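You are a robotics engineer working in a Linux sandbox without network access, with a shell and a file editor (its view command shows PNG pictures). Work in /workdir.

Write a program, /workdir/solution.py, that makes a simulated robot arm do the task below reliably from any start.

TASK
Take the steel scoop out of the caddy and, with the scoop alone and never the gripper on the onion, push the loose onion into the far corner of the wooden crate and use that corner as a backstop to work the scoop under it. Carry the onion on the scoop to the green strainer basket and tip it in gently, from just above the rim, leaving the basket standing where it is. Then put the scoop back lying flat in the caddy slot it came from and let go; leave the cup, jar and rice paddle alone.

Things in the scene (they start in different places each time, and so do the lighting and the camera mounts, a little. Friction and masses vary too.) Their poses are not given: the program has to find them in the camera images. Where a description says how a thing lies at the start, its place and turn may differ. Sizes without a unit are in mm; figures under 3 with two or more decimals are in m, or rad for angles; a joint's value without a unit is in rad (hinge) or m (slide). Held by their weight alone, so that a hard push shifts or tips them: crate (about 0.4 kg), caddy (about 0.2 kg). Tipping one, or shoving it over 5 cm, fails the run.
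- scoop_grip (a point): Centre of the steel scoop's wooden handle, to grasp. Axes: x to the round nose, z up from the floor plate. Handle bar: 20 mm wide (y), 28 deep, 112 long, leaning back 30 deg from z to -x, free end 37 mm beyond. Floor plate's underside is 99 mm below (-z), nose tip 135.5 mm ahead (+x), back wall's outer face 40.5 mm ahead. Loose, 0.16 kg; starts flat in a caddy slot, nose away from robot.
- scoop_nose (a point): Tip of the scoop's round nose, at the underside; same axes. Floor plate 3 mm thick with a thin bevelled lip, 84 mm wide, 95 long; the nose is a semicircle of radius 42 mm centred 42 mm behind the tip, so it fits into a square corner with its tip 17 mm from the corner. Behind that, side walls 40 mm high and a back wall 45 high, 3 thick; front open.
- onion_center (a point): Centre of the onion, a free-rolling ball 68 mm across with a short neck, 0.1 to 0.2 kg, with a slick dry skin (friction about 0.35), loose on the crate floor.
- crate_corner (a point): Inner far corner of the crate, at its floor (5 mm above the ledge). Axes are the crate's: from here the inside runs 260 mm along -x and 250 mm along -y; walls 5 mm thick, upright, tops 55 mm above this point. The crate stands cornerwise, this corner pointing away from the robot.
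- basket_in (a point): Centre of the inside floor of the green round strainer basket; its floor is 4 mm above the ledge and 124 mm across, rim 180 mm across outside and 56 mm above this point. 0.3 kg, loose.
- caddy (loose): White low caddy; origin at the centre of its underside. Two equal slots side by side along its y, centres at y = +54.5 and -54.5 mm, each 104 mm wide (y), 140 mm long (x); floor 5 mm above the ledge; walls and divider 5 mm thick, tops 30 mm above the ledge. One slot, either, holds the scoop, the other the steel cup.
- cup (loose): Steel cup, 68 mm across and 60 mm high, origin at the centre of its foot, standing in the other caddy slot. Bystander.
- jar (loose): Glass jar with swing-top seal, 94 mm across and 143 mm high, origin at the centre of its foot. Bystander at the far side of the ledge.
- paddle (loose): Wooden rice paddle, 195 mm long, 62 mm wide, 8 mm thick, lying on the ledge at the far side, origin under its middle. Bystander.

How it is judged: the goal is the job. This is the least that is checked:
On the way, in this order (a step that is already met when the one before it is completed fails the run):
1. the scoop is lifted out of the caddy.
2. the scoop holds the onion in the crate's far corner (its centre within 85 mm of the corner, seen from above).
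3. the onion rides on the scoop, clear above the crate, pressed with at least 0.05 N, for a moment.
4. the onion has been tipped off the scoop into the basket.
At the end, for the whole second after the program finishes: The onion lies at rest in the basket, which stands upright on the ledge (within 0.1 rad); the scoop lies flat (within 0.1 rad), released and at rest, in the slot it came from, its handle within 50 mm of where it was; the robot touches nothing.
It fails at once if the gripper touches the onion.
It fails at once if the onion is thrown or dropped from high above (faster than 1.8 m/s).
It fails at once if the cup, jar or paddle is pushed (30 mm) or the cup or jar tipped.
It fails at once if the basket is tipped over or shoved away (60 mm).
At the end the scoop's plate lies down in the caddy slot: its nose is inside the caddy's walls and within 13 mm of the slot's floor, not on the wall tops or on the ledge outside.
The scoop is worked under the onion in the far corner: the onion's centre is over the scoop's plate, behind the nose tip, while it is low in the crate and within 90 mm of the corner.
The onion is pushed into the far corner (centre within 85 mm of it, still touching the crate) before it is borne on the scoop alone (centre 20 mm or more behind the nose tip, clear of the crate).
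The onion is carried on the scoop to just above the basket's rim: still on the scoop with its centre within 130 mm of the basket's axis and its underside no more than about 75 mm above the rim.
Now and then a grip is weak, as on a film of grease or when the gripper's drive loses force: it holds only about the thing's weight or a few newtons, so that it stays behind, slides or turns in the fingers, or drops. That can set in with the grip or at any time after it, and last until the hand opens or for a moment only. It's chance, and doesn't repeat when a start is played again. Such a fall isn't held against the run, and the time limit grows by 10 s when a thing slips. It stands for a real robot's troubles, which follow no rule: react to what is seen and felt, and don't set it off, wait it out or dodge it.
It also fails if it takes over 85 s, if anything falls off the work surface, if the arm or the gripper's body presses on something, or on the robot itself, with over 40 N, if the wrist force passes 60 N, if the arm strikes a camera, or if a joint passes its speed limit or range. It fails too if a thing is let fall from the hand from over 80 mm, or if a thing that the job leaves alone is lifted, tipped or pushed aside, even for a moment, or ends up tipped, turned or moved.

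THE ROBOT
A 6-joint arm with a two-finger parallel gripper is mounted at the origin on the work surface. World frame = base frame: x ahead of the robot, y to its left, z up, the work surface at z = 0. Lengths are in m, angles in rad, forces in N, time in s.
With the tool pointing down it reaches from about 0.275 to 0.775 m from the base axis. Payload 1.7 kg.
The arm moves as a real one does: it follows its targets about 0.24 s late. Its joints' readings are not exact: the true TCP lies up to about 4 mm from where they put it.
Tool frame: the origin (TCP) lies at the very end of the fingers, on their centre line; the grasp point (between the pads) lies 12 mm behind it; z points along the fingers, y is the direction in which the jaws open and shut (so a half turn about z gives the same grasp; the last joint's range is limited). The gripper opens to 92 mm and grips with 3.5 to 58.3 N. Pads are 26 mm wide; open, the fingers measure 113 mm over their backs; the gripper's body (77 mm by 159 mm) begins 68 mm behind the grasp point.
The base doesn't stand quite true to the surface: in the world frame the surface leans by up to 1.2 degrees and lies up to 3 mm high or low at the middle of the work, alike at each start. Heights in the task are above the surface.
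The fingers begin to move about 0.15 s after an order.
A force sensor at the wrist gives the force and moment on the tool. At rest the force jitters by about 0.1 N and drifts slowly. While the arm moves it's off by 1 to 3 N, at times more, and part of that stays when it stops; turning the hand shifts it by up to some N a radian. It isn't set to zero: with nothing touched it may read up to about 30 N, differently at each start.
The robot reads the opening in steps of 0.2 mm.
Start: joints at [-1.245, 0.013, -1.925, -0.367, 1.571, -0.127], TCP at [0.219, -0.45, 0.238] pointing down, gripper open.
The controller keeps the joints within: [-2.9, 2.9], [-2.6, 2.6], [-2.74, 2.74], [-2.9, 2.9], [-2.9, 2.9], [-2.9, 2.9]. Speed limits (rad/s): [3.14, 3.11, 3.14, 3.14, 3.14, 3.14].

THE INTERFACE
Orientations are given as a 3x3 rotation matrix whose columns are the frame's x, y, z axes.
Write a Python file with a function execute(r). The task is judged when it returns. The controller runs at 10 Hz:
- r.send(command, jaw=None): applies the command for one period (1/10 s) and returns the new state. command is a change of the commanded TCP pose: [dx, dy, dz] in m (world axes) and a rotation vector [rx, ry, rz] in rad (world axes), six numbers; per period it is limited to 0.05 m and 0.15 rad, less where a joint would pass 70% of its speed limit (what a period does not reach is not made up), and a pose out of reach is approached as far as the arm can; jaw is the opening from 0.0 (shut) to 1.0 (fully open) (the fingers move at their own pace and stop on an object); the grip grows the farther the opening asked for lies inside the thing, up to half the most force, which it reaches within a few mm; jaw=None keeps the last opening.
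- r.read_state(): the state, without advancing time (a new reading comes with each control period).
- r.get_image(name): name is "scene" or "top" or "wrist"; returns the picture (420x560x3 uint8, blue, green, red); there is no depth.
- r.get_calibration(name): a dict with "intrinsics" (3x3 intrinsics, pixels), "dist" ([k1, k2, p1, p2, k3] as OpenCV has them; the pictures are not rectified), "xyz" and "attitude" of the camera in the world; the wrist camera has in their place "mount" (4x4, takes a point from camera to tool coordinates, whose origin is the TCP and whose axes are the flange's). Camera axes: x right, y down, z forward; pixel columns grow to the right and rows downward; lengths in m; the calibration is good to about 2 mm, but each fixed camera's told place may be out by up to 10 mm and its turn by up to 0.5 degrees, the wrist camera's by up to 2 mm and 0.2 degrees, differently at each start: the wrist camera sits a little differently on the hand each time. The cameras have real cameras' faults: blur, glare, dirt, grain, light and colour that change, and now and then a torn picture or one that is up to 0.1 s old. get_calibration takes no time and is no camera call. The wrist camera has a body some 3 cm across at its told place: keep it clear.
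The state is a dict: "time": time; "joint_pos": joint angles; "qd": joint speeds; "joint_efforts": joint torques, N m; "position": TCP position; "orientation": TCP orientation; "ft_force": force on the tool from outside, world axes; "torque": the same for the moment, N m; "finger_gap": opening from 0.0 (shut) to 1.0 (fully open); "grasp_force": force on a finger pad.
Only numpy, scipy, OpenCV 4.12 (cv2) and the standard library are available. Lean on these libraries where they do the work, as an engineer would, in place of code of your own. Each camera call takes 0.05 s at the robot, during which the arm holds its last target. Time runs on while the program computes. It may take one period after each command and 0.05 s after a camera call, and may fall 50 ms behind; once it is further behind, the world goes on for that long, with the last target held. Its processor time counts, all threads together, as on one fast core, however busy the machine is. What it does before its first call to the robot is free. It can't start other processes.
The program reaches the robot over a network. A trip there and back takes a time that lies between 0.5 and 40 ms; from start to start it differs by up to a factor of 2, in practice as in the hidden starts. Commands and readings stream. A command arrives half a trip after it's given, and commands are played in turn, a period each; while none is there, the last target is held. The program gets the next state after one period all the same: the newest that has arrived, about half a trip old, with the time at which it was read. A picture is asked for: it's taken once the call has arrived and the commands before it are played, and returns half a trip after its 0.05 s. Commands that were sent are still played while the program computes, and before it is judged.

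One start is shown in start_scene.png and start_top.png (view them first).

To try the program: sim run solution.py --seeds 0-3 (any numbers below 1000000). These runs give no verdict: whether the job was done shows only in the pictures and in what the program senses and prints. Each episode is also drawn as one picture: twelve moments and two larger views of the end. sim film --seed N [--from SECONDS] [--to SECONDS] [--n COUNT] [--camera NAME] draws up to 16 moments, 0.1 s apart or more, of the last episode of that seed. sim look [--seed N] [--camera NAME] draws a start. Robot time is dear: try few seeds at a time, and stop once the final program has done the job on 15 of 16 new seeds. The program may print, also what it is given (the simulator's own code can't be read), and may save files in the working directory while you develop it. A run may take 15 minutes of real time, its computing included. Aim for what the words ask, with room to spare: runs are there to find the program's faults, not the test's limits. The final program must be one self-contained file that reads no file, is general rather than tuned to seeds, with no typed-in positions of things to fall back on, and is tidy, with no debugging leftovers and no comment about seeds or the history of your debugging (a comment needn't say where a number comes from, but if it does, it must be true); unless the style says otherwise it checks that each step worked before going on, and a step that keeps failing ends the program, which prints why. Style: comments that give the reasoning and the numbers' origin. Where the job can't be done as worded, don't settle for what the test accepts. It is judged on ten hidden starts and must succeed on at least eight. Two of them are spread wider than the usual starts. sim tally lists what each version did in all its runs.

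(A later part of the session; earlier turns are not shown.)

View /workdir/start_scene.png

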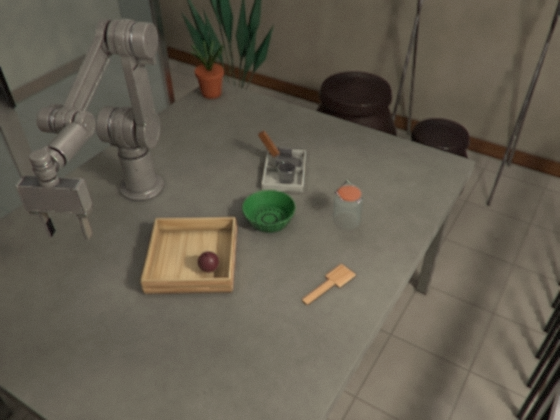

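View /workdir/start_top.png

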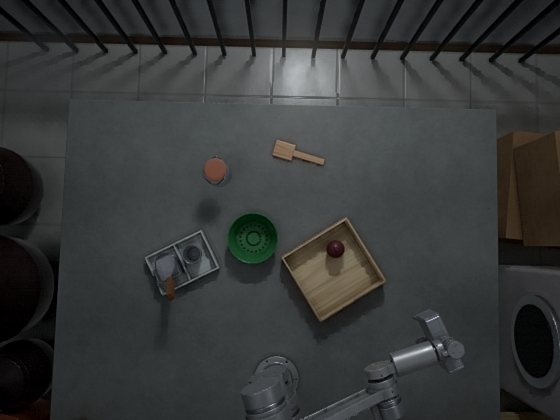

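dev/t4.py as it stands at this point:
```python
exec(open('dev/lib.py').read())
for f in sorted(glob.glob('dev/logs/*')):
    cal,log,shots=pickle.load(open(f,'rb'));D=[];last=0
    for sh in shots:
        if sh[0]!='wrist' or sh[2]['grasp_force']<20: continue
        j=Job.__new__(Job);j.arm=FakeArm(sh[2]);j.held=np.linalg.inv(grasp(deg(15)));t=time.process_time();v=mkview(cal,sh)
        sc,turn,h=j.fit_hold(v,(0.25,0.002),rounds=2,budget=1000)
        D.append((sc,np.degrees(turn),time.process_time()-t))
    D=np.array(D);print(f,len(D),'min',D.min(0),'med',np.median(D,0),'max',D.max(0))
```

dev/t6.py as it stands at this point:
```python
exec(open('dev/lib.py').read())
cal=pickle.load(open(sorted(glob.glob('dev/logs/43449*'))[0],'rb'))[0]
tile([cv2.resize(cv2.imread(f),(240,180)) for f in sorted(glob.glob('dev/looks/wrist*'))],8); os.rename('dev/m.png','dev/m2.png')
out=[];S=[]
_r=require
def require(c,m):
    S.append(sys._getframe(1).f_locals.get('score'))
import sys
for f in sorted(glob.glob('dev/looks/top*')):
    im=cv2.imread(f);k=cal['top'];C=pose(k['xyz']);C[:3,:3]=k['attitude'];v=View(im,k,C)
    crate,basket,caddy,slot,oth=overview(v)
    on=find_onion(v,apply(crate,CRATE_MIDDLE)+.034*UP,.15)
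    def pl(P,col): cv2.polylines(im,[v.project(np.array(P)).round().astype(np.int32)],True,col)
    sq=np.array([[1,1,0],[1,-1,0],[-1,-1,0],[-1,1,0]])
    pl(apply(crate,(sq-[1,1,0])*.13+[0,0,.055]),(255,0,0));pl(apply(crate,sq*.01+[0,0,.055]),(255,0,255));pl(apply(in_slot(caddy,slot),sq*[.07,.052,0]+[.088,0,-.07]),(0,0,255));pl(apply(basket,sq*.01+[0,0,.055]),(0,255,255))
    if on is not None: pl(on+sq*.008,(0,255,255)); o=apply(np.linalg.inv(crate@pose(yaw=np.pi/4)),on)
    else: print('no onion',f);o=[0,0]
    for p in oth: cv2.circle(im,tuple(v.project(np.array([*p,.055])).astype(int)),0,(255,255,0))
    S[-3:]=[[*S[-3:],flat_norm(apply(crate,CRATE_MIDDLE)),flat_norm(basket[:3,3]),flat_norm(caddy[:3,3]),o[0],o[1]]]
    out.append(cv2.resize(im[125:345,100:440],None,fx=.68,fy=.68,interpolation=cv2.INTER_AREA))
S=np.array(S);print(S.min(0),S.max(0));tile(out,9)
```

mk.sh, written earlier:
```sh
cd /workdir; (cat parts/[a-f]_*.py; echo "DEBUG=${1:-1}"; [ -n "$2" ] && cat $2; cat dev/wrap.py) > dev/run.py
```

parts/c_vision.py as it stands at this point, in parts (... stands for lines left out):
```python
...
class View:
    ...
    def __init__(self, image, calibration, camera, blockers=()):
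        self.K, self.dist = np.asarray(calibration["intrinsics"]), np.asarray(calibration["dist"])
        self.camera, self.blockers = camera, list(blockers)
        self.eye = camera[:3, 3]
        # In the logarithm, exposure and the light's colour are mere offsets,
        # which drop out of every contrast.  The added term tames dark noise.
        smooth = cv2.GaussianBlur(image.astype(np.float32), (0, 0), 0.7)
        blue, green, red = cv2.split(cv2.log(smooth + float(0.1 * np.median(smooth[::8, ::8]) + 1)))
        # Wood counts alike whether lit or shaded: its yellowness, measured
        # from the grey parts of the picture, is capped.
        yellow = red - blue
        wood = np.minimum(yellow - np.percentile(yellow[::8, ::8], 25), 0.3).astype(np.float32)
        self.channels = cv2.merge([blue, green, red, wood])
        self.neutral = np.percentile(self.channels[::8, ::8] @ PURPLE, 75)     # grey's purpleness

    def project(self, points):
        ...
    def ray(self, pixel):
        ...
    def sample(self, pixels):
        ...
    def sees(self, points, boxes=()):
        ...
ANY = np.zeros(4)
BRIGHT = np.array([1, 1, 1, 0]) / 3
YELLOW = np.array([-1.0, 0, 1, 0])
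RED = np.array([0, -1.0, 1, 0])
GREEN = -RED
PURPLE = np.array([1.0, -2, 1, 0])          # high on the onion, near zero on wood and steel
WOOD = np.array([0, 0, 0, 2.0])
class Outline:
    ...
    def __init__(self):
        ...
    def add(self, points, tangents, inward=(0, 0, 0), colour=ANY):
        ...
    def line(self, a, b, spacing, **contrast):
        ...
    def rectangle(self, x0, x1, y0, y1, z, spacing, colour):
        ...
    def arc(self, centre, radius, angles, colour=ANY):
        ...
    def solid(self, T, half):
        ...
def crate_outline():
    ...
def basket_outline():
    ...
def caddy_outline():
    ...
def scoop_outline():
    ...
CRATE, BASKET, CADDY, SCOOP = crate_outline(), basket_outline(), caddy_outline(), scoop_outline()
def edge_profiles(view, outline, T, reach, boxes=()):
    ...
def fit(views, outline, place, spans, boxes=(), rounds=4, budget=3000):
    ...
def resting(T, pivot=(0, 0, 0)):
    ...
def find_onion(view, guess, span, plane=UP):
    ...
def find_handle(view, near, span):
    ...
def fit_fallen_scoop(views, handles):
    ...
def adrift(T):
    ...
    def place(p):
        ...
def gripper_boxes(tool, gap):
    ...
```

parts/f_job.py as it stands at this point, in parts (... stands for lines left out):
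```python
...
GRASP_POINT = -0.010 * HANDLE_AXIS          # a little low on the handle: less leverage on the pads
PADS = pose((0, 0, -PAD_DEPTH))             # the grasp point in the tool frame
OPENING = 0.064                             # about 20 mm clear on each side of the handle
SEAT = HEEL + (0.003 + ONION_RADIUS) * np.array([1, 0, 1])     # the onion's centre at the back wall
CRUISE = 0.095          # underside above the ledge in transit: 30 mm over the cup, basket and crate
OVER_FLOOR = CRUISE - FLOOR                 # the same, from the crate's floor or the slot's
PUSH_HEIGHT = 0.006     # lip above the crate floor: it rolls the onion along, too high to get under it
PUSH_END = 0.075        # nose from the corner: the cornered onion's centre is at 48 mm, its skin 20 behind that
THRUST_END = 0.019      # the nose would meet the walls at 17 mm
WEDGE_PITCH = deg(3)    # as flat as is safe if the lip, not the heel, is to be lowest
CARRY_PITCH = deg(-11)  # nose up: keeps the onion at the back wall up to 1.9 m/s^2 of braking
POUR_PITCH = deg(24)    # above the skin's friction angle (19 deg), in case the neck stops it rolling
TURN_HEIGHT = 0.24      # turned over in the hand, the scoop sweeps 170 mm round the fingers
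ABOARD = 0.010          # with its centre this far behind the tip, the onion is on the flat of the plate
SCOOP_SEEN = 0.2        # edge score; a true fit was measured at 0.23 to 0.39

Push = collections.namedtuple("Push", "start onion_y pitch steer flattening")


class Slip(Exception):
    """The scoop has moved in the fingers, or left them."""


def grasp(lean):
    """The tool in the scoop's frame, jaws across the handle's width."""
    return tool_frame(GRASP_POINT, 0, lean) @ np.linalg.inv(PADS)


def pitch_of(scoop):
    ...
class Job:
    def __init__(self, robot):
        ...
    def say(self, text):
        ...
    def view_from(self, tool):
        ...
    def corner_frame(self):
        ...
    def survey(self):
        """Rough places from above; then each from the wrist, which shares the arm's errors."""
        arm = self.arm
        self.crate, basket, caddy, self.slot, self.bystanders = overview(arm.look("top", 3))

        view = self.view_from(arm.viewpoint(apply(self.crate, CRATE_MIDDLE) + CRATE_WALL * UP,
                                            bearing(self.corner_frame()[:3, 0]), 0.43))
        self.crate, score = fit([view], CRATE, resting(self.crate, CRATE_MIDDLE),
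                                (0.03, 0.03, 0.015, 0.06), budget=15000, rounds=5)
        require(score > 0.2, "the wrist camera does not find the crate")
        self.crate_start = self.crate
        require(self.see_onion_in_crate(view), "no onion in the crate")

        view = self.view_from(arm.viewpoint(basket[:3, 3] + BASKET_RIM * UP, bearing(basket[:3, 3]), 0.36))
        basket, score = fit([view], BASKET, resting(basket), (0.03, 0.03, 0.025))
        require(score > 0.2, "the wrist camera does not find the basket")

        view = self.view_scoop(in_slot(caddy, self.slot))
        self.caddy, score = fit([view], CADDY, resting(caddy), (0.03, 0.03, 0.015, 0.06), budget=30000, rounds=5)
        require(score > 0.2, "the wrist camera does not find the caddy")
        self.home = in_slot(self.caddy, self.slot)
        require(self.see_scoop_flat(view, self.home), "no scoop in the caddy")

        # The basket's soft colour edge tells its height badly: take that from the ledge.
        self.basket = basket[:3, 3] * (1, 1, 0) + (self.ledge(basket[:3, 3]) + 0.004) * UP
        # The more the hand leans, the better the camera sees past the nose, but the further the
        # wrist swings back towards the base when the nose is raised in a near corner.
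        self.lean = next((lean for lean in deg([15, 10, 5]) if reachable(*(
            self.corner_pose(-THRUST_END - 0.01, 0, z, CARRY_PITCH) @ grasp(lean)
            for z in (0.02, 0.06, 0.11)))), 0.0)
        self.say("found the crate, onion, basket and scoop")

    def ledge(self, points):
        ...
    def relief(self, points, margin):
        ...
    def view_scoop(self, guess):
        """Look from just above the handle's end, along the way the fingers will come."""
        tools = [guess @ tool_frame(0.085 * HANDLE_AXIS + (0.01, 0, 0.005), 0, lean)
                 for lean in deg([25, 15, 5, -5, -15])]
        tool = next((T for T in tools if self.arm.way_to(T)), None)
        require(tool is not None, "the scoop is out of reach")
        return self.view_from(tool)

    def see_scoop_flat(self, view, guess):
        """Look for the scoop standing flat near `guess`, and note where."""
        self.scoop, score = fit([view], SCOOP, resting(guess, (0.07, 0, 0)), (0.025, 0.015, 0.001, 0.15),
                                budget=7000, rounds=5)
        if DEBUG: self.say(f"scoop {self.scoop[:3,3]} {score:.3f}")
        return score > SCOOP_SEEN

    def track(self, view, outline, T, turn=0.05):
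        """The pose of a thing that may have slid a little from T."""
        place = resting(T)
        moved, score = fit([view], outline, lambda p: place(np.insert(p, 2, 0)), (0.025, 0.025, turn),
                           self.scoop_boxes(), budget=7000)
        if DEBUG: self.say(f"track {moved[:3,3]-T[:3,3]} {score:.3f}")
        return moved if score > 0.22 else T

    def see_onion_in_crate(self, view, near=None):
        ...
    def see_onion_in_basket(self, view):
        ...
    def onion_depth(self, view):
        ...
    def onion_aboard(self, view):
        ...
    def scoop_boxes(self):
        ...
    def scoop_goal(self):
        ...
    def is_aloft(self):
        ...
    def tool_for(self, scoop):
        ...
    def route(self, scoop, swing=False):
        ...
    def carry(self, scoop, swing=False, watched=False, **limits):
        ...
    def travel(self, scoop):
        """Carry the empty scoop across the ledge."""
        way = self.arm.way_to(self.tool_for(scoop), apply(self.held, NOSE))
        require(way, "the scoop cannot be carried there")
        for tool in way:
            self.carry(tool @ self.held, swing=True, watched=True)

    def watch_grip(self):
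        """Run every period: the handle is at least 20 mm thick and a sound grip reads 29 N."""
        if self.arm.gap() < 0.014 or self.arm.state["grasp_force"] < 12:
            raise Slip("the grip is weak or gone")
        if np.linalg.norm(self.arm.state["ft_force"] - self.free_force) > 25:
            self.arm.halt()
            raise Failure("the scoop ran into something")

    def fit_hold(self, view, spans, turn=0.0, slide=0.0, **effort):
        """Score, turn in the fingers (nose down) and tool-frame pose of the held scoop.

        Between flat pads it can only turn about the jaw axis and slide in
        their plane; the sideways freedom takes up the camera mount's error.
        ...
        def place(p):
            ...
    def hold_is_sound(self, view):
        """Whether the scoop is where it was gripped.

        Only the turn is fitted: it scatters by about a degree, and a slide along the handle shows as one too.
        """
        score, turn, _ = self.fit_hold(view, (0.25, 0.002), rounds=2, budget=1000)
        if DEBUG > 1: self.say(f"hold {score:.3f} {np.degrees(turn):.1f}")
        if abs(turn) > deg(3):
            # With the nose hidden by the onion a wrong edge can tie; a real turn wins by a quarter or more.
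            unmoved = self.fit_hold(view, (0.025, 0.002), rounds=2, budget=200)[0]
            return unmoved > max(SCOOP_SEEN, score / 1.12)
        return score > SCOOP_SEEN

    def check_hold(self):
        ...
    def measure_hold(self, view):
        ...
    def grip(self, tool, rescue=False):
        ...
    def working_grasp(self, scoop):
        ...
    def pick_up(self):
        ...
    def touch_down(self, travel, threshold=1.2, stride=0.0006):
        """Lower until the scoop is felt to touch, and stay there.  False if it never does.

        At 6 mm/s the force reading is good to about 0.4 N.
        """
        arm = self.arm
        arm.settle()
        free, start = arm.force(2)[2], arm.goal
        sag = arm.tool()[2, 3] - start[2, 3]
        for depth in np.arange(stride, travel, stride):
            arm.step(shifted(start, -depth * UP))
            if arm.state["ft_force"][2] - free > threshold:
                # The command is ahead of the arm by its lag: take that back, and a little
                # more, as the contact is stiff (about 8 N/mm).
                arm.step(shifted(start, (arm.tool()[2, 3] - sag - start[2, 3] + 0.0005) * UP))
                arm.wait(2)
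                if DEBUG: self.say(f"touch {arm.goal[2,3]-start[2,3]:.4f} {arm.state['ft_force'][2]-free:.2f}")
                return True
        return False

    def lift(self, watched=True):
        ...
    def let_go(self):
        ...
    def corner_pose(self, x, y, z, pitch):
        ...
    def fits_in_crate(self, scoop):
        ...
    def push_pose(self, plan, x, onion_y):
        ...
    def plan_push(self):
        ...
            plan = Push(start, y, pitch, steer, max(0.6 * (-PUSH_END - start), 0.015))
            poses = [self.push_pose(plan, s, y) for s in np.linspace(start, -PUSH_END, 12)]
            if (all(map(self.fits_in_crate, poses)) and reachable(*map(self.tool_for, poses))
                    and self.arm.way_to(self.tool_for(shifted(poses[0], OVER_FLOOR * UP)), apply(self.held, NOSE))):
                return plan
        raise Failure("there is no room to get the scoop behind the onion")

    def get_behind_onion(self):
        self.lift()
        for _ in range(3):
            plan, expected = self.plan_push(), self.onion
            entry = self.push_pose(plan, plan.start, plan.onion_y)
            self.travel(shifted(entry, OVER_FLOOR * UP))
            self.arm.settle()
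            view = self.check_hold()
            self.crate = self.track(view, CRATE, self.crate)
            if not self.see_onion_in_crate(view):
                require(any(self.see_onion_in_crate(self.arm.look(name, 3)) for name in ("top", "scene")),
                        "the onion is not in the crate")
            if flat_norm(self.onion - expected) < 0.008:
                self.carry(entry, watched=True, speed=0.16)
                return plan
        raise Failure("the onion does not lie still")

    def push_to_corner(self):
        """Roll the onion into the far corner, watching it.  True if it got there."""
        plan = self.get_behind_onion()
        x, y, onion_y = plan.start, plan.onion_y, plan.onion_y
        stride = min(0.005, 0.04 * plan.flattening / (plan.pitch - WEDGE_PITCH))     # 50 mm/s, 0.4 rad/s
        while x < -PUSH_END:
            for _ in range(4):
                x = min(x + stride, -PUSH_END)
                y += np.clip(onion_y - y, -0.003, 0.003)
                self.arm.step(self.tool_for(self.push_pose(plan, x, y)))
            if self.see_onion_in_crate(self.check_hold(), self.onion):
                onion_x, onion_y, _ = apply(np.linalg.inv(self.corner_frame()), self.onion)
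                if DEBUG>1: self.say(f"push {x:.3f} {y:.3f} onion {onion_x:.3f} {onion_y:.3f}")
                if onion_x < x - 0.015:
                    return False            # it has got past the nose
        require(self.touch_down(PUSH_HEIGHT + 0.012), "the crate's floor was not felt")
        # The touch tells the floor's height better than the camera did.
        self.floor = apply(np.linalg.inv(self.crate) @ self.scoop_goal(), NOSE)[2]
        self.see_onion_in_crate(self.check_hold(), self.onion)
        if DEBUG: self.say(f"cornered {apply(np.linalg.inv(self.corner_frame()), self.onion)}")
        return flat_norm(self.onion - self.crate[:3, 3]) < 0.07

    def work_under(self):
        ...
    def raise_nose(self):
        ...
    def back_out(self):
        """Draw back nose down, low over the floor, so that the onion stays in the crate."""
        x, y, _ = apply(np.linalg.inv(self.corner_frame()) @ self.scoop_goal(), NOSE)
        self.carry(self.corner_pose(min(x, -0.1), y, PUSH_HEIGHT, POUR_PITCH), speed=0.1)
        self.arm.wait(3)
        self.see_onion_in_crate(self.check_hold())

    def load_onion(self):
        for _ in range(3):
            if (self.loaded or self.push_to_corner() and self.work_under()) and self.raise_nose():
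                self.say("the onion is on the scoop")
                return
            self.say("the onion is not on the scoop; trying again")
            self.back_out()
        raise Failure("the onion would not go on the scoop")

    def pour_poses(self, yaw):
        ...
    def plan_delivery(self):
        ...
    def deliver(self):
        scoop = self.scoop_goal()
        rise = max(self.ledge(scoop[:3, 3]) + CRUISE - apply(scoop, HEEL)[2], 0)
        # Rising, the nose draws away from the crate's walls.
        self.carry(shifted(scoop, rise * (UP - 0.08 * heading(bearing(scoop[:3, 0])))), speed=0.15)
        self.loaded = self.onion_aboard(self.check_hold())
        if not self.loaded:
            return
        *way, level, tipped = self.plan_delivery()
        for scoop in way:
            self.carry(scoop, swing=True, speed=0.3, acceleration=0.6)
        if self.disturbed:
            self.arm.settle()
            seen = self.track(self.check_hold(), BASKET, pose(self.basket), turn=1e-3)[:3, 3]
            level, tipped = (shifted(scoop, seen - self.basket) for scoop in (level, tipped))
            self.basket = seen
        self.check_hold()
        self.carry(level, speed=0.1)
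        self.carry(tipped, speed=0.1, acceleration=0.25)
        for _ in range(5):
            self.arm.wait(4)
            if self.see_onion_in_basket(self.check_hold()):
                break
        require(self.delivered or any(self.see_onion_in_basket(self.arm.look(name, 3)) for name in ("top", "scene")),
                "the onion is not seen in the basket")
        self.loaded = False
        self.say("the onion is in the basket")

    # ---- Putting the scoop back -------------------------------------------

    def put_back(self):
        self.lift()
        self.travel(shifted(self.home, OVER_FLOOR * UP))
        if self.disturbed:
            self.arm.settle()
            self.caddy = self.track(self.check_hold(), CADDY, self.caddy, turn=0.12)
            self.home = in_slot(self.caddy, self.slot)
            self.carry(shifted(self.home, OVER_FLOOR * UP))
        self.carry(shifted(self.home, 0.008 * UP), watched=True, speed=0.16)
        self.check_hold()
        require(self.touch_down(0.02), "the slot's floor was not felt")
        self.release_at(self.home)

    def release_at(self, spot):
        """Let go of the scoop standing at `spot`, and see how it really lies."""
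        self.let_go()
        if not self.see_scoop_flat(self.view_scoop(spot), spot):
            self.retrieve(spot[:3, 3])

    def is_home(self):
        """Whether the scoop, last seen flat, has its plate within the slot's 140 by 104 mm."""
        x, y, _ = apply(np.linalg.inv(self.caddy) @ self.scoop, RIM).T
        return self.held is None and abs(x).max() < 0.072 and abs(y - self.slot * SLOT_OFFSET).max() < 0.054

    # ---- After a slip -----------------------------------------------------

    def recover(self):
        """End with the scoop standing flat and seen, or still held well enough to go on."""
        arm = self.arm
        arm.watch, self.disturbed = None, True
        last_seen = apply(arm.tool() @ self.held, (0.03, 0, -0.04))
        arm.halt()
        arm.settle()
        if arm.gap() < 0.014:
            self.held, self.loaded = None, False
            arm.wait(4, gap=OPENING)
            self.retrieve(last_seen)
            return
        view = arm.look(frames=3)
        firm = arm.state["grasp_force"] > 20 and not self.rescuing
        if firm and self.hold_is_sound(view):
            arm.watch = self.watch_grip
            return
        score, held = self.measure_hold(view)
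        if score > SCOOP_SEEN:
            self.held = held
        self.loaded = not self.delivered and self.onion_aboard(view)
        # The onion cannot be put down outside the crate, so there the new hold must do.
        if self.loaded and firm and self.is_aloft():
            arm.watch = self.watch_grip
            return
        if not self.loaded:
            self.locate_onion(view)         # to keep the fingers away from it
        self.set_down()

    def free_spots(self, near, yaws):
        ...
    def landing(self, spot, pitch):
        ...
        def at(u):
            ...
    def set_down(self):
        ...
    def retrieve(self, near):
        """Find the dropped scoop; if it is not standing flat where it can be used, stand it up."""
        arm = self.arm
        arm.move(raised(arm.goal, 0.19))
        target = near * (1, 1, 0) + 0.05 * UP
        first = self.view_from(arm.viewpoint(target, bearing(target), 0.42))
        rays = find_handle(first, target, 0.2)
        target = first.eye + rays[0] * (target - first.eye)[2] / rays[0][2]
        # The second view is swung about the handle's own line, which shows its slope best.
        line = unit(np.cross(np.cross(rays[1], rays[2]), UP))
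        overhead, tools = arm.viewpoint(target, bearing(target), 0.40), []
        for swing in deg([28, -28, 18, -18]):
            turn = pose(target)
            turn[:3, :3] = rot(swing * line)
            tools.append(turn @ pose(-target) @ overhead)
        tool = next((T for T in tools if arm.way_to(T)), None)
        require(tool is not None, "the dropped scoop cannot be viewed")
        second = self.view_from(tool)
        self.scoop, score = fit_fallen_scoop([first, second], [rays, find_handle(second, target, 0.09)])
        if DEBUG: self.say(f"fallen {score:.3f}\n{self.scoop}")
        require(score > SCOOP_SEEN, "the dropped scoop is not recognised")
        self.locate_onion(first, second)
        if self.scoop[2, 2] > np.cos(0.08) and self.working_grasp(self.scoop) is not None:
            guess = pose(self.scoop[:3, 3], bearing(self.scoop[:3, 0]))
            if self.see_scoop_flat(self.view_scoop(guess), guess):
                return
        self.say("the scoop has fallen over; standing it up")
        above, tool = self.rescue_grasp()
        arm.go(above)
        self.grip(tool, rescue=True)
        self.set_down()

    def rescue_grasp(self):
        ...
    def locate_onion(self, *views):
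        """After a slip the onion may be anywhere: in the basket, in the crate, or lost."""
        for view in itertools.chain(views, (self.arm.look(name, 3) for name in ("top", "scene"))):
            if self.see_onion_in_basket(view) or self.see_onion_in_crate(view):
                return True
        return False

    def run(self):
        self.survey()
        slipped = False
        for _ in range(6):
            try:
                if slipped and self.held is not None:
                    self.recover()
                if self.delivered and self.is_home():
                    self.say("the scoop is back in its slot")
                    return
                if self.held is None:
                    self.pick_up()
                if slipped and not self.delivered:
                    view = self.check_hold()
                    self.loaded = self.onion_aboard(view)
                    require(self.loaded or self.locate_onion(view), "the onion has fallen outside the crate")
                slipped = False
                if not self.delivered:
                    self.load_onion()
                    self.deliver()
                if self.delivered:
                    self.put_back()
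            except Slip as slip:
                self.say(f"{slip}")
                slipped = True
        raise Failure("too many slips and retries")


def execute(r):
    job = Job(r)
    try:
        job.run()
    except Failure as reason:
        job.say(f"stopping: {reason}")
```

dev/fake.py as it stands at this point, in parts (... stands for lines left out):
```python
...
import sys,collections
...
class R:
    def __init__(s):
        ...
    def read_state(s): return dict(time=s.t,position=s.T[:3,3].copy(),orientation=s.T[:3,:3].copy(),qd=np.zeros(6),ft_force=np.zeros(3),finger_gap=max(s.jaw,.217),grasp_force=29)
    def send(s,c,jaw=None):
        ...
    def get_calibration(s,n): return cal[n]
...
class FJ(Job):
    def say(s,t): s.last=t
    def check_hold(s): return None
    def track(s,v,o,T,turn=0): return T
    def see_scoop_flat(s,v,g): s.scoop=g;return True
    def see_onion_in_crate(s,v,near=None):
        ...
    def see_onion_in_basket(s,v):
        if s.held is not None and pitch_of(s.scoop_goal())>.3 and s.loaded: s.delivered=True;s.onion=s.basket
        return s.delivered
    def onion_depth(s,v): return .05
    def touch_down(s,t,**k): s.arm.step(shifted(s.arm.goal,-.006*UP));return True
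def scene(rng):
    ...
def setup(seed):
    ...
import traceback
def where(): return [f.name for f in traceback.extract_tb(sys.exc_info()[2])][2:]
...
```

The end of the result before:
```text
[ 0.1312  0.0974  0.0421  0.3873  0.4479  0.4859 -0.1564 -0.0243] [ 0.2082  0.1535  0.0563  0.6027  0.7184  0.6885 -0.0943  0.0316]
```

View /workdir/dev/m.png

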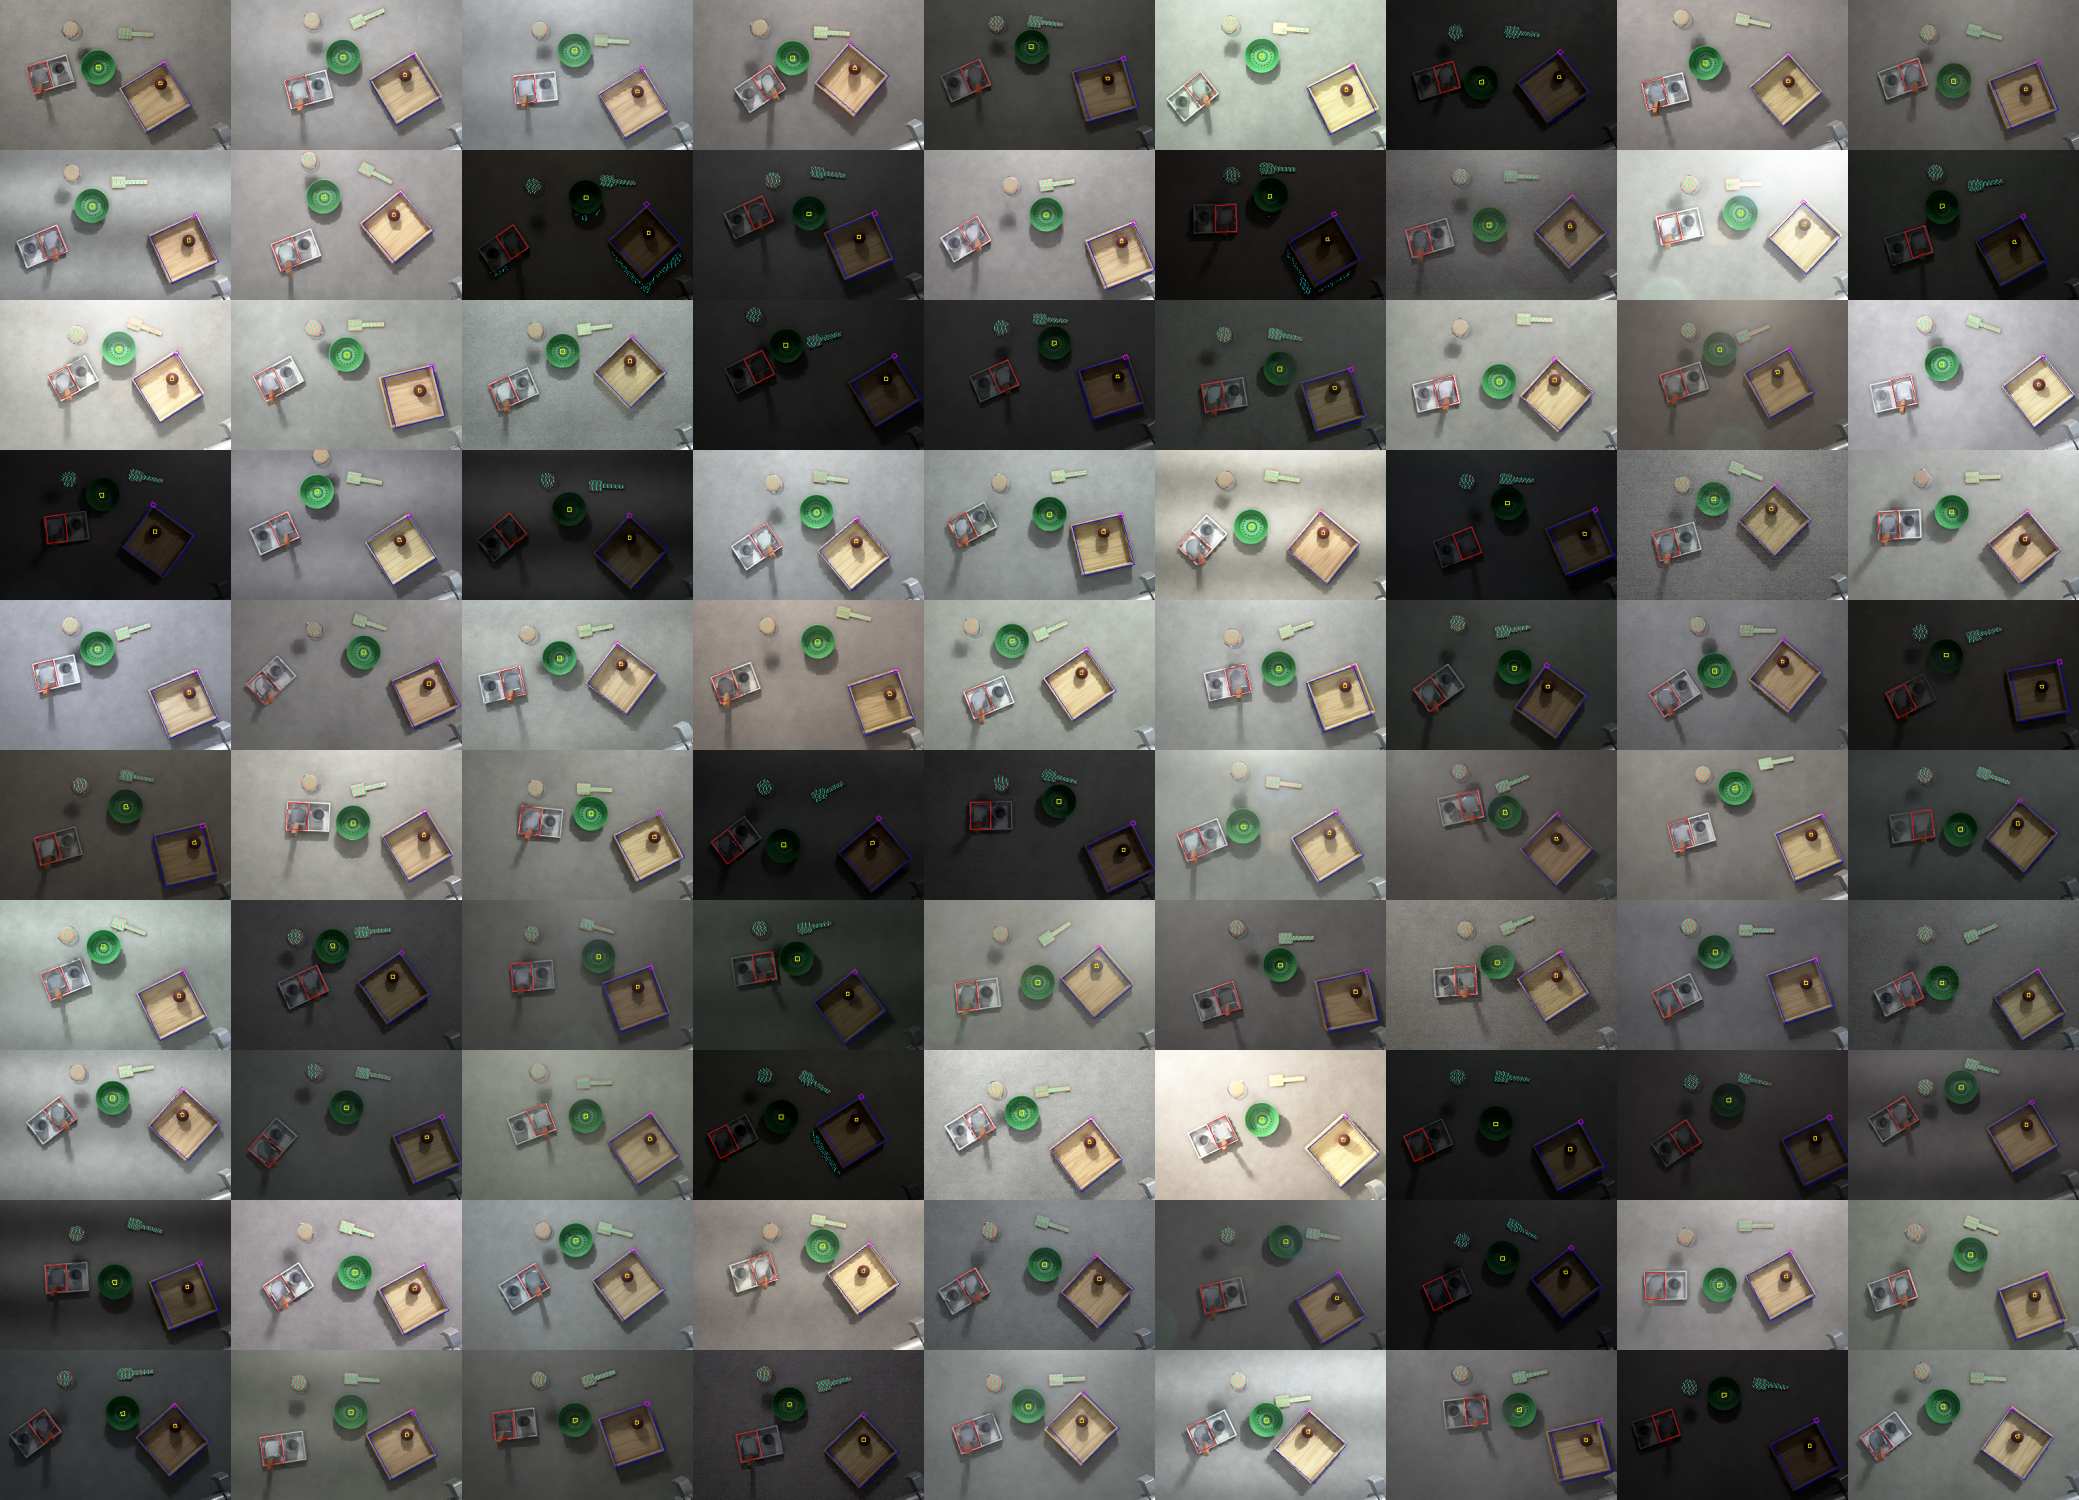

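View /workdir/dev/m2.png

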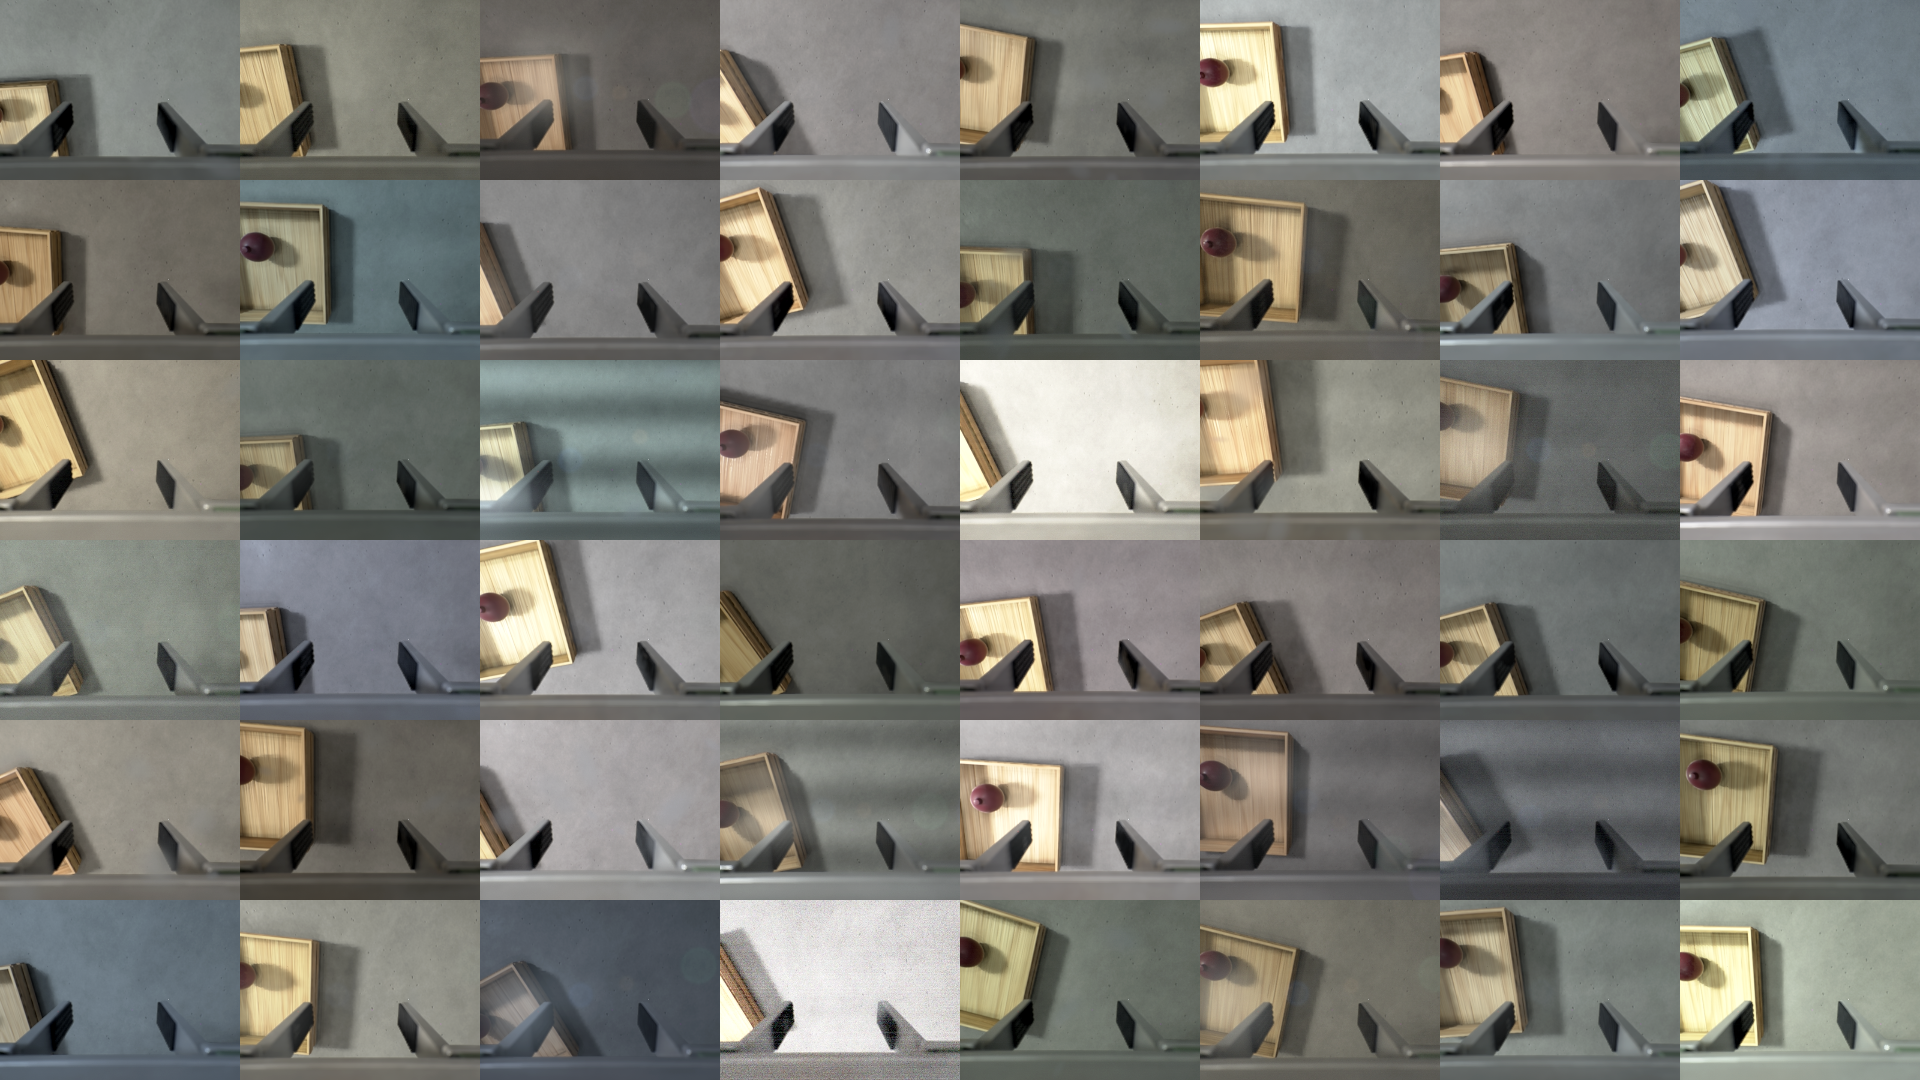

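```bash
cd /workdir; python3 - <<'E'
def rep(a,b):
    global s
    assert a in s,a
    s=s.replace(a,b)
p='parts/c_vision.py'; s=open(p).read()
a=s.index("        # In the logarithm"); b=s.index("        # Wood counts alike")
s=s[:a]+'''        smooth = cv2.GaussianBlur(image.astype(np.float32), (0, 0), 0.7)
        # Glare lays a veil over the picture; the darkest things in it show how thick.
        darkest, middle = np.percentile(smooth[::4, ::4].mean(-1), (0.5, 50))
        veil = 0.7 * darkest
        # In the logarithm, exposure and the light's colour are mere offsets,
        # which drop out of every contrast.  The added term tames dark noise.
        blue, green, red = cv2.split(cv2.log(np.maximum(smooth - float(veil), 0) + float(0.15 * (middle - veil) + 1)))
'''+s[b:]
open(p,'w').write(s)

p='parts/f_job.py'; s=open(p).read()
rep('''SCOOP_SEEN = 0.2        # edge score; a true fit was measured at 0.23 to 0.39
''','''LEAST_SCORE = 0.12      # of a first fit; true fits score about 0.3, and 0.1 is chance
''')
s=s.replace("require(score > 0.2,","require(score > LEAST_SCORE,")
rep('''    """The scoop has moved in the fingers, or left them."""
''','''    """The scoop has moved in the fingers."""


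class WeakGrip(Slip):
    """The fingers report little force, or nothing between them."""
''')
rep('raise Slip("the grip is weak or gone")','raise WeakGrip("the grip is weak or gone")')
rep('''        require(self.see_scoop_flat(view, self.home), "no scoop in the caddy")
''','''        self.scoop, score = self.fit_flat(view, self.home)
        require(score > LEAST_SCORE, "no scoop in the caddy")
        # Later sightings are judged against this one, as contrast differs from day to day.
        self.scoop_score = 0.65 * score
''')
rep('''    def see_scoop_flat(self, view, guess):
        """Look for the scoop standing flat near `guess`, and note where."""
        self.scoop, score = fit([view], SCOOP, resting(guess, (0.07, 0, 0)), (0.025, 0.015, 0.001, 0.15),
                                budget=7000, rounds=5)
''','''    @staticmethod
    def fit_flat(view, guess):
        return fit([view], SCOOP, resting(guess, (0.07, 0, 0)), (0.025, 0.015, 0.001, 0.15), budget=7000, rounds=5)

    def see_scoop_flat(self, guess):
        """Go and look for the scoop standing flat near `guess`, and note where."""
        self.scoop, score = self.fit_flat(self.view_scoop(guess), guess)
''')
s=s.replace("self.see_scoop_flat(self.view_scoop(spot), spot)","self.see_scoop_flat(spot)").replace("self.see_scoop_flat(self.view_scoop(guess), guess)","self.see_scoop_flat(guess)")
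s=s.replace("SCOOP_SEEN","self.scoop_score")
rep("return moved if score > 0.22 else T","return moved if score > self.scoop_score else T")
s=s.replace("self.scoop_score","self.fair_score")
rep('''            # With the nose hidden by the onion a wrong edge can tie; a real turn wins by a quarter or more.
            unmoved = self.fit_hold(view, (0.025, 0.002), rounds=2, budget=200)[0]
            return unmoved > max(self.fair_score, score / 1.12)
        return score > self.fair_score
''','''            pass
''')
rep('''        if abs(turn) > deg(3):
            pass
''','''        if abs(turn) < deg(3) and score > self.fair_score:
            return True
        if score < self.fair_score:         # glare, or else it has turned beyond that search
            score = max(score, self.measure_hold(view)[0] / 1.1)
        # With the nose hidden by the onion a wrong edge can tie; a real turn wins by a quarter or more.
        return self.fit_hold(view, (0.025, 0.002), rounds=2, budget=200)[0] > score / 1.12
''')
# touch-down confirmed at rest
a=s.index("        for depth in np.arange(stride"); b=s.index("    def lift(")
s=s[:a]+'''        while arm.goal[2, 3] > start[2, 3] - travel:
            arm.step(shifted(arm.goal, -stride * UP))
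            if arm.state["ft_force"][2] - free > threshold:
                # The command is ahead of the arm by its lag: take that back, and a little
                # more, as the contact is stiff (about 8 N/mm).
                ahead = arm.goal
                arm.step(shifted(start, (arm.tool()[2, 3] - sag - start[2, 3] + 0.0005) * UP))
                pressing = arm.force(2)[2] - free
                if DEBUG: self.say(f"touch {arm.goal[2,3]-start[2,3]:.4f} {pressing:.2f}")
                if pressing > 0.8:
                    return True
                arm.step(ahead)             # it was noise
        return False

'''+s[b:]
rep('''        require(self.touch_down(PUSH_HEIGHT + 0.012), "the crate's floor was not felt")
''','''        if not self.touch_down(PUSH_HEIGHT + 0.010):
            raise Slip("the crate's floor was not felt: the handle must be sliding")
''')
rep('''        require(self.touch_down(0.02), "the slot's floor was not felt")
''','''        self.touch_down(0.018)              # felt or not, it is on the floor by then
''')
rep('''    def get_behind_onion(self):
        self.lift()
''','''    def get_behind_onion(self):
        if not self.is_aloft() and flat_norm(apply(self.scoop_goal(), NOSE) - self.onion) < 0.09:
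            self.back_out()
        self.lift()
''')
rep('''trying again")
            self.back_out()
''','''trying again")
''')
rep('''        x, y, _ = apply(np.linalg.inv(self.corner_frame()) @ self.scoop_goal(), NOSE)
        self.carry(self.corner_pose(min(x, -0.1), y, PUSH_HEIGHT, POUR_PITCH), speed=0.1)
        self.arm.wait(3)
        self.see_onion_in_crate(self.check_hold())
''','''        x, y, _ = apply(np.linalg.inv(self.corner_frame()) @ self.scoop_goal(), NOSE)
        scoop = self.corner_pose(min(x - 0.03, -0.1), y, PUSH_HEIGHT, POUR_PITCH)
        if self.fits_in_crate(scoop) and passable(self.route(scoop)):
            self.carry(scoop, speed=0.1)
            self.arm.wait(3)
            self.see_onion_in_crate(self.check_hold())
''')
rep('''"""Draw back nose down, low over the floor, so that the onion stays in the crate."""''','''"""Draw back from the onion, nose down and low over the floor, so that lifting will not flip it."""''')
a=s.index("        for _ in range(5):\n            self.arm.wait(4)"); b=s.index("        self.say(\"the onion is in the basket\")")
s=s[:a]+'''        for _ in range(5):
            self.arm.wait(4)
            view = self.check_hold()
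            if self.onion_depth(view) < ABOARD and self.see_onion_in_basket(view):
                break
        self.loaded = False
        if not self.delivered:
            self.lift()
            self.locate_onion(self.check_hold())
        require(self.delivered, "the onion is not seen in the basket")
'''+s[b:]
rep("    def recover(self):","    def recover(self, slip):")
rep('''        if arm.gap() < 0.014:
            self.held, self.loaded = None, False
            arm.wait(4, gap=OPENING)
            self.retrieve(last_seen)
            return
        view = arm.look(frames=3)
        firm = arm.state["grasp_force"] > 20 and not self.rescuing
        if firm and self.hold_is_sound(view):
            arm.watch = self.watch_grip
            return
        score, held = self.measure_hold(view)
        if score > self.fair_score:
            self.held = held
''','''        view = arm.look(frames=3)
        firm = arm.state["grasp_force"] > 20 and not self.rescuing
        score, held = self.measure_hold(view) if arm.gap() > 0.014 else (0.0, None)
        if arm.gap() < 0.014 or score < self.fair_score and arm.state["grasp_force"] < 0.5:
            self.held, self.loaded = None, False
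            arm.wait(4, gap=OPENING)
            self.retrieve(last_seen)
            return
        if isinstance(slip, WeakGrip) and firm and self.hold_is_sound(view):       # it has passed, and no harm done
            arm.watch = self.watch_grip
            return
        if score > self.fair_score:
            self.held = held
''')
rep('''        self.set_down()

    def free_spots''','''        arm.watch = self.watch_drop
        self.set_down()

    def free_spots''')
rep('''    def watch_grip(self):
        """Run every period: the handle is at least 20 mm thick and a sound grip reads 29 N."""
        if self.arm.gap() < 0.014 or self.arm.state["grasp_force"] < 12:
            raise WeakGrip("the grip is weak or gone")
        if np.linalg.norm(self.arm.state["ft_force"] - self.free_force) > 25:
            self.arm.halt()
            raise Failure("the scoop ran into something")
''','''    def watch_load(self):
        """Run every period with the scoop in hand: its handle is at least 20 mm thick."""
        if self.arm.gap() < 0.014:
            raise WeakGrip("the scoop has dropped")
        if np.linalg.norm(self.arm.state["ft_force"] - self.free_force) > 30:      # half the wrist's limit
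            self.arm.halt()
            raise Failure("the scoop ran into something")

    def watch_grip(self):
        """The same, while the grip is also expected to be sound, which reads 29 N."""
        self.watch_load()
        if self.arm.state["grasp_force"] < 12:
            raise WeakGrip("the grip is weak")
''')
s=s.replace("self.watch_drop","self.watch_load")
a=s.index("    def run(self):"); b=s.index("def execute")
s=s[:a]+'''    def run(self):
        """Do whatever is still to be done; after a slip, take stock and go on from there."""
        self.survey()
        slip = None
        for _ in range(6):
            try:
                if slip and self.held is not None:
                    self.recover(slip)
                if self.held is None and not (self.delivered and self.is_home()):
                    self.pick_up()
                if slip and not self.delivered:
                    view = self.check_hold()
                    self.loaded = self.onion_aboard(view)
                    require(self.loaded or self.locate_onion(view), "the onion has fallen outside the crate")
                slip = None
                if not self.delivered:
                    self.load_onion()
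                    self.deliver()
                if self.delivered and self.held is not None:
                    self.put_back()
                if self.delivered and self.is_home():
                    self.say("the scoop is back in its slot")
                    return
            except Slip as trouble:
                self.say(trouble)
                slip = trouble
        raise Failure("too many slips and retries")


'''+s[b:]
rep('''        self.crate, basket, caddy, self.slot, self.bystanders = overview(arm.look("top", 3))
''','''        try:
            found = overview(arm.look("top", 3))
        except Failure:
            arm.wait(5)                     # glare and flicker pass
            found = overview(arm.look("top", 7))
        self.crate, basket, caddy, self.slot, self.bystanders = found
''')
rep("        require(score > LEAST_SCORE, \"no scoop in the caddy\")\n","        if DEBUG: self.say(f'first scoop {score:.3f} {apply(np.linalg.inv(self.home),self.scoop[:3,3])} z crate {self.crate[2,3]:.4f} caddy {self.caddy[2,3]:.4f}')\n        require(score > LEAST_SCORE, \"no scoop in the caddy\")\n")
open(p,'w').write(s)
p='dev/fake.py'; s=open(p).read()
rep("def see_scoop_flat(s,v,g): s.scoop=g;return True","def see_scoop_flat(s,g): s.view_scoop(g);s.scoop=g;return True")
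rep("def onion_depth(s,v): return .05","def onion_depth(s,v): return .05 if pitch_of(s.scoop_goal())<.3 else -1")
open(p,'w').write(s)
E
OMP_NUM_THREADS=1 python3 dev/fake.py nom 20; OMP_NUM_THREADS=1 python3 dev/t4.py;  OMP_NUM_THREADS=1 python3 dev/t6.py; sh dev/mk.sh 1; for s in 122 142 143 135; do sim run dev/run.py --seeds $s; done
```

```text
20 [24.5  27.65 32.6 ] Counter({15: 19, 10: 1})
dev/logs/43255_19572.pkl 6 min [ 0.3053 -0.2865  0.0131] med [ 0.3254 -0.1432  0.0149] max [0.3566 0.0955 0.0194]
dev/logs/43255_19654.pkl 35 min [ 0.2599 -0.6685  0.0113] med [0.3262 0.2865 0.0136] max [0.3912 1.5279 0.0174]
dev/logs/43449_19173.pkl 33 min [ 0.2804 -0.382   0.0115] med [0.3223 0.0955 0.0132] max [0.3799 0.8594 0.0155]
dev/logs/43786_19170.pkl 23 min [ 0.3294 -0.4775  0.0112] med [0.3467 0.0955 0.0131] max [0.3825 0.4775 0.0141]
dev/logs/44226_18766.pkl 18 min [0.3048 0.     0.0113] med [0.3568 0.382  0.0127] max [0.4119 5.1566 0.0147]
dev/logs/44226_19111.pkl 22 min [ 0.2957 -0.4775  0.0109] med [0.3638 0.     0.0123] max [0.3905 0.4775 0.0138]
dev/logs/44832_19200.pkl 27 min [ 0.2923 -5.1566  0.0107] med [ 0.3129 -0.191   0.0118] max [0.3568 0.7639 0.0138]
dev/logs/44929_19169.pkl 23 min [ 0.2935 -0.382   0.0102] med [0.3257 0.191  0.0111] max [0.3639 0.4775 0.013 ]
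dev/logs/45037_19989.pkl 37 min [ 0.3027 -0.382   0.0112] med [0.3432 0.191  0.0124] max [0.3778 0.7639 0.0144]
dev/logs/45381_20099.pkl 38 min [ 0.2831 -4.8701  0.0115] med [ 0.359  -0.2865  0.0129] max [0.3982 1.0504 0.014 ]
dev/logs/46290_19171.pkl 24 min [ 0.3039 -0.573   0.0111] med [ 0.3407 -0.1432  0.0126] max [0.3935 0.4775 0.0141]
dev/logs/46780_19674.pkl 6 min [ 0.3272 -0.191   0.0123] med [ 0.3606 -0.0477  0.0126] max [0.3991 0.191  0.0132]
dev/logs/47343_19204.pkl 24 min [ 0.2715 -0.7639  0.0117] med [ 0.3025 -0.382   0.0128] max [0.3379 0.0955 0.0141]
dev/logs/47466_20041.pkl 48 min [ 0.3094 -1.5279  0.0121] med [ 0.3724 -0.191   0.0131] max [0.4221 0.382  0.0145]
[ 0.1342  0.0975  0.0428  0.3873  0.4479  0.4859 -0.1585 -0.0243] [ 0.211   0.1491  0.0563  0.6027  0.7184  0.6885 -0.0918  0.0316]
seed 122: ran (41.13 s, 1.3 s of it while the program computed)
  peaks (forces smoothed over 0.04 s; joint_speed as a share of its limit): {'wrist_N': 4.76, 'joint_speed': 0.39}
  printed:
      7.8 s  first scoop 0.252 [ 0.0082  0.0012 -0.0008] z crate 0.0043 caddy -0.0076
      7.8 s  found the crate, onion, basket and scoop
     11.8 s  holding the scoop
     16.3 s  track [-0.0003 -0.0014  0.    ] 0.371
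     22.4 s  touch -0.0086 3.84
     22.5 s  cornered [-0.0513 -0.0003  0.034 ]
     23.5 s  track [ 0.0024 -0.0003  0.    ] 0.398
     23.5 s  onion depth 0.0269 0.0011
     24.9 s  onion depth 0.0502 -0.0035
     24.9 s  the onion is on the scoop
     26.0 s  onion depth 0.0525 -0.0037
     30.4 s  in basket [ 0.0292 -0.0059  0.034 ]
     30.4 s  the onion is in the basket
     37.2 s  touch -0.0083 4.07
     39.7 s  scoop [0.4184 0.1901 0.0952] 0.258
     39.7 s  the scoop is back in its slot
    log /workdir/dev/logs/44081_20745.pkl
seed 122 drawn, picture: /workdir/pics/film_20_122.png
1 run
seed 142: ran (42.22 s, 1.44 s of it while the program computed)
  peaks (forces smoothed over 0.04 s; joint_speed as a share of its limit): {'wrist_N': 5.89, 'joint_speed': 0.37}
  printed:
      8.2 s  first scoop 0.330 [ 0.0084  0.0033 -0.0011] z crate 0.0054 caddy -0.0070
      8.2 s  found the crate, onion, basket and scoop
     12.1 s  holding the scoop
     18.3 s  track [0.0004 0.     0.    ] 0.396
     24.1 s  touch -0.0085 3.28
     24.2 s  cornered [-0.0472  0.0015  0.034 ]
     25.2 s  track [ 0.0048 -0.0003  0.    ] 0.415
     25.2 s  onion depth 0.0248 -0.0008
     26.5 s  onion depth 0.0515 -0.0025
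     26.5 s  the onion is on the scoop
     27.6 s  onion depth 0.0532 -0.0028
     31.0 s  onion depth -0.0249 -0.0175
     31.0 s  in basket [ 0.0371 -0.0055  0.034 ]
     31.0 s  the onion is in the basket
     38.3 s  touch -0.0085 4.08
     40.8 s  scoop [0.3373 0.3415 0.0962] 0.344
     40.8 s  the scoop is back in its slot
    log /workdir/dev/logs/47930_20774.pkl
seed 142 drawn, picture: /workdir/pics/film_21_142.png
1 run
seed 143: ran (56.97 s, 2.4 s of it while the program computed)
  peaks (forces smoothed over 0.04 s; joint_speed as a share of its limit): {'wrist_N': 15.65, 'joint_speed': 0.41}
  printed:
      7.6 s  first scoop 0.240 [ 0.0104 -0.0026  0.0002] z crate -0.0076 caddy -0.0071
      7.6 s  found the crate, onion, basket and scoop
     11.5 s  holding the scoop
     16.4 s  track [ 0.005  -0.0054  0.    ] 0.262
     19.6 s  the scoop has moved in the fingers
     20.0 s  measure 0.322 -2.5 [-0.0008 -0.0003  0.0008]
     20.0 s  onion depth -0.0167 0.0048
     20.0 s  in basket None
     20.0 s  set down at [ 0.4771 -0.2309  0.0914] low True pitch 1
     22.0 s  touch -0.0021 12.88
     24.5 s  scoop [ 0.4803 -0.2316  0.0926] 0.238
     28.2 s  holding the scoop
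     28.3 s  onion depth -0.0242 0.0089
     28.3 s  in basket None
     32.1 s  track [0.0009 0.0013 0.    ] 0.263
     36.0 s  touch -0.0041 2.77
     36.1 s  cornered [-0.0408  0.0053  0.034 ]
     37.2 s  track [-0.0003  0.0047  0.    ] 0.311
     37.2 s  onion depth 0.0236 0.0056
     38.4 s  onion depth 0.0509 -0.0001
     38.4 s  the onion is on the scoop
     39.4 s  onion depth 0.0539 -0.0014
     42.2 s  track [-0.0025  0.0012  0.    ] 0.312
     44.3 s  onion depth -0.0246 -0.0192
     44.3 s  in basket [0.0348 0.0023 0.034 ]
     44.3 s  the onion is in the basket
     47.8 s  track [0.0024 0.0013 0.    ] 0.242
     53.0 s  touch -0.0160 6.18
     55.5 s  scoop [0.3183 0.3403 0.0981] 0.252
     55.5 s  the scoop is back in its slot
    log /workdir/dev/logs/47927_20811.pkl
seed 143 drawn, picture: /workdir/pics/film_22_143.png
1 run
seed 135: ran (43.33 s, 1.41 s of it while the program computed)
  peaks (forces smoothed over 0.04 s; joint_speed as a share of its limit): {'wrist_N': 5.28, 'joint_speed': 0.39}
  printed:
      8.3 s  first scoop 0.335 [ 0.0065  0.0058 -0.0012] z crate 0.0029 caddy -0.0087
      8.3 s  found the crate, onion, basket and scoop
     12.1 s  holding the scoop
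     18.0 s  track [ 0.0004 -0.0003  0.    ] 0.336
     24.5 s  touch -0.0078 3.84
     24.6 s  cornered [-0.0482 -0.0003  0.034 ]
     25.6 s  track [ 0.0017 -0.0015  0.    ] 0.357
     25.6 s  onion depth 0.0276 -0.0012
     26.9 s  onion depth 0.0522 -0.0010
     26.9 s  the onion is on the scoop
     27.9 s  onion depth 0.0516 -0.0017
     32.6 s  onion depth -0.0357 0.0141
     32.6 s  in basket [0.0356 0.0172 0.034 ]
     32.6 s  the onion is in the basket
     39.4 s  touch -0.0085 5.85
     41.9 s  scoop [0.4431 0.4066 0.0948] 0.356
     41.9 s  the scoop is back in its slot
    log /workdir/dev/logs/43845_20843.pkl
seed 135 drawn, picture: /workdir/pics/film_23_135.png
1 run
```

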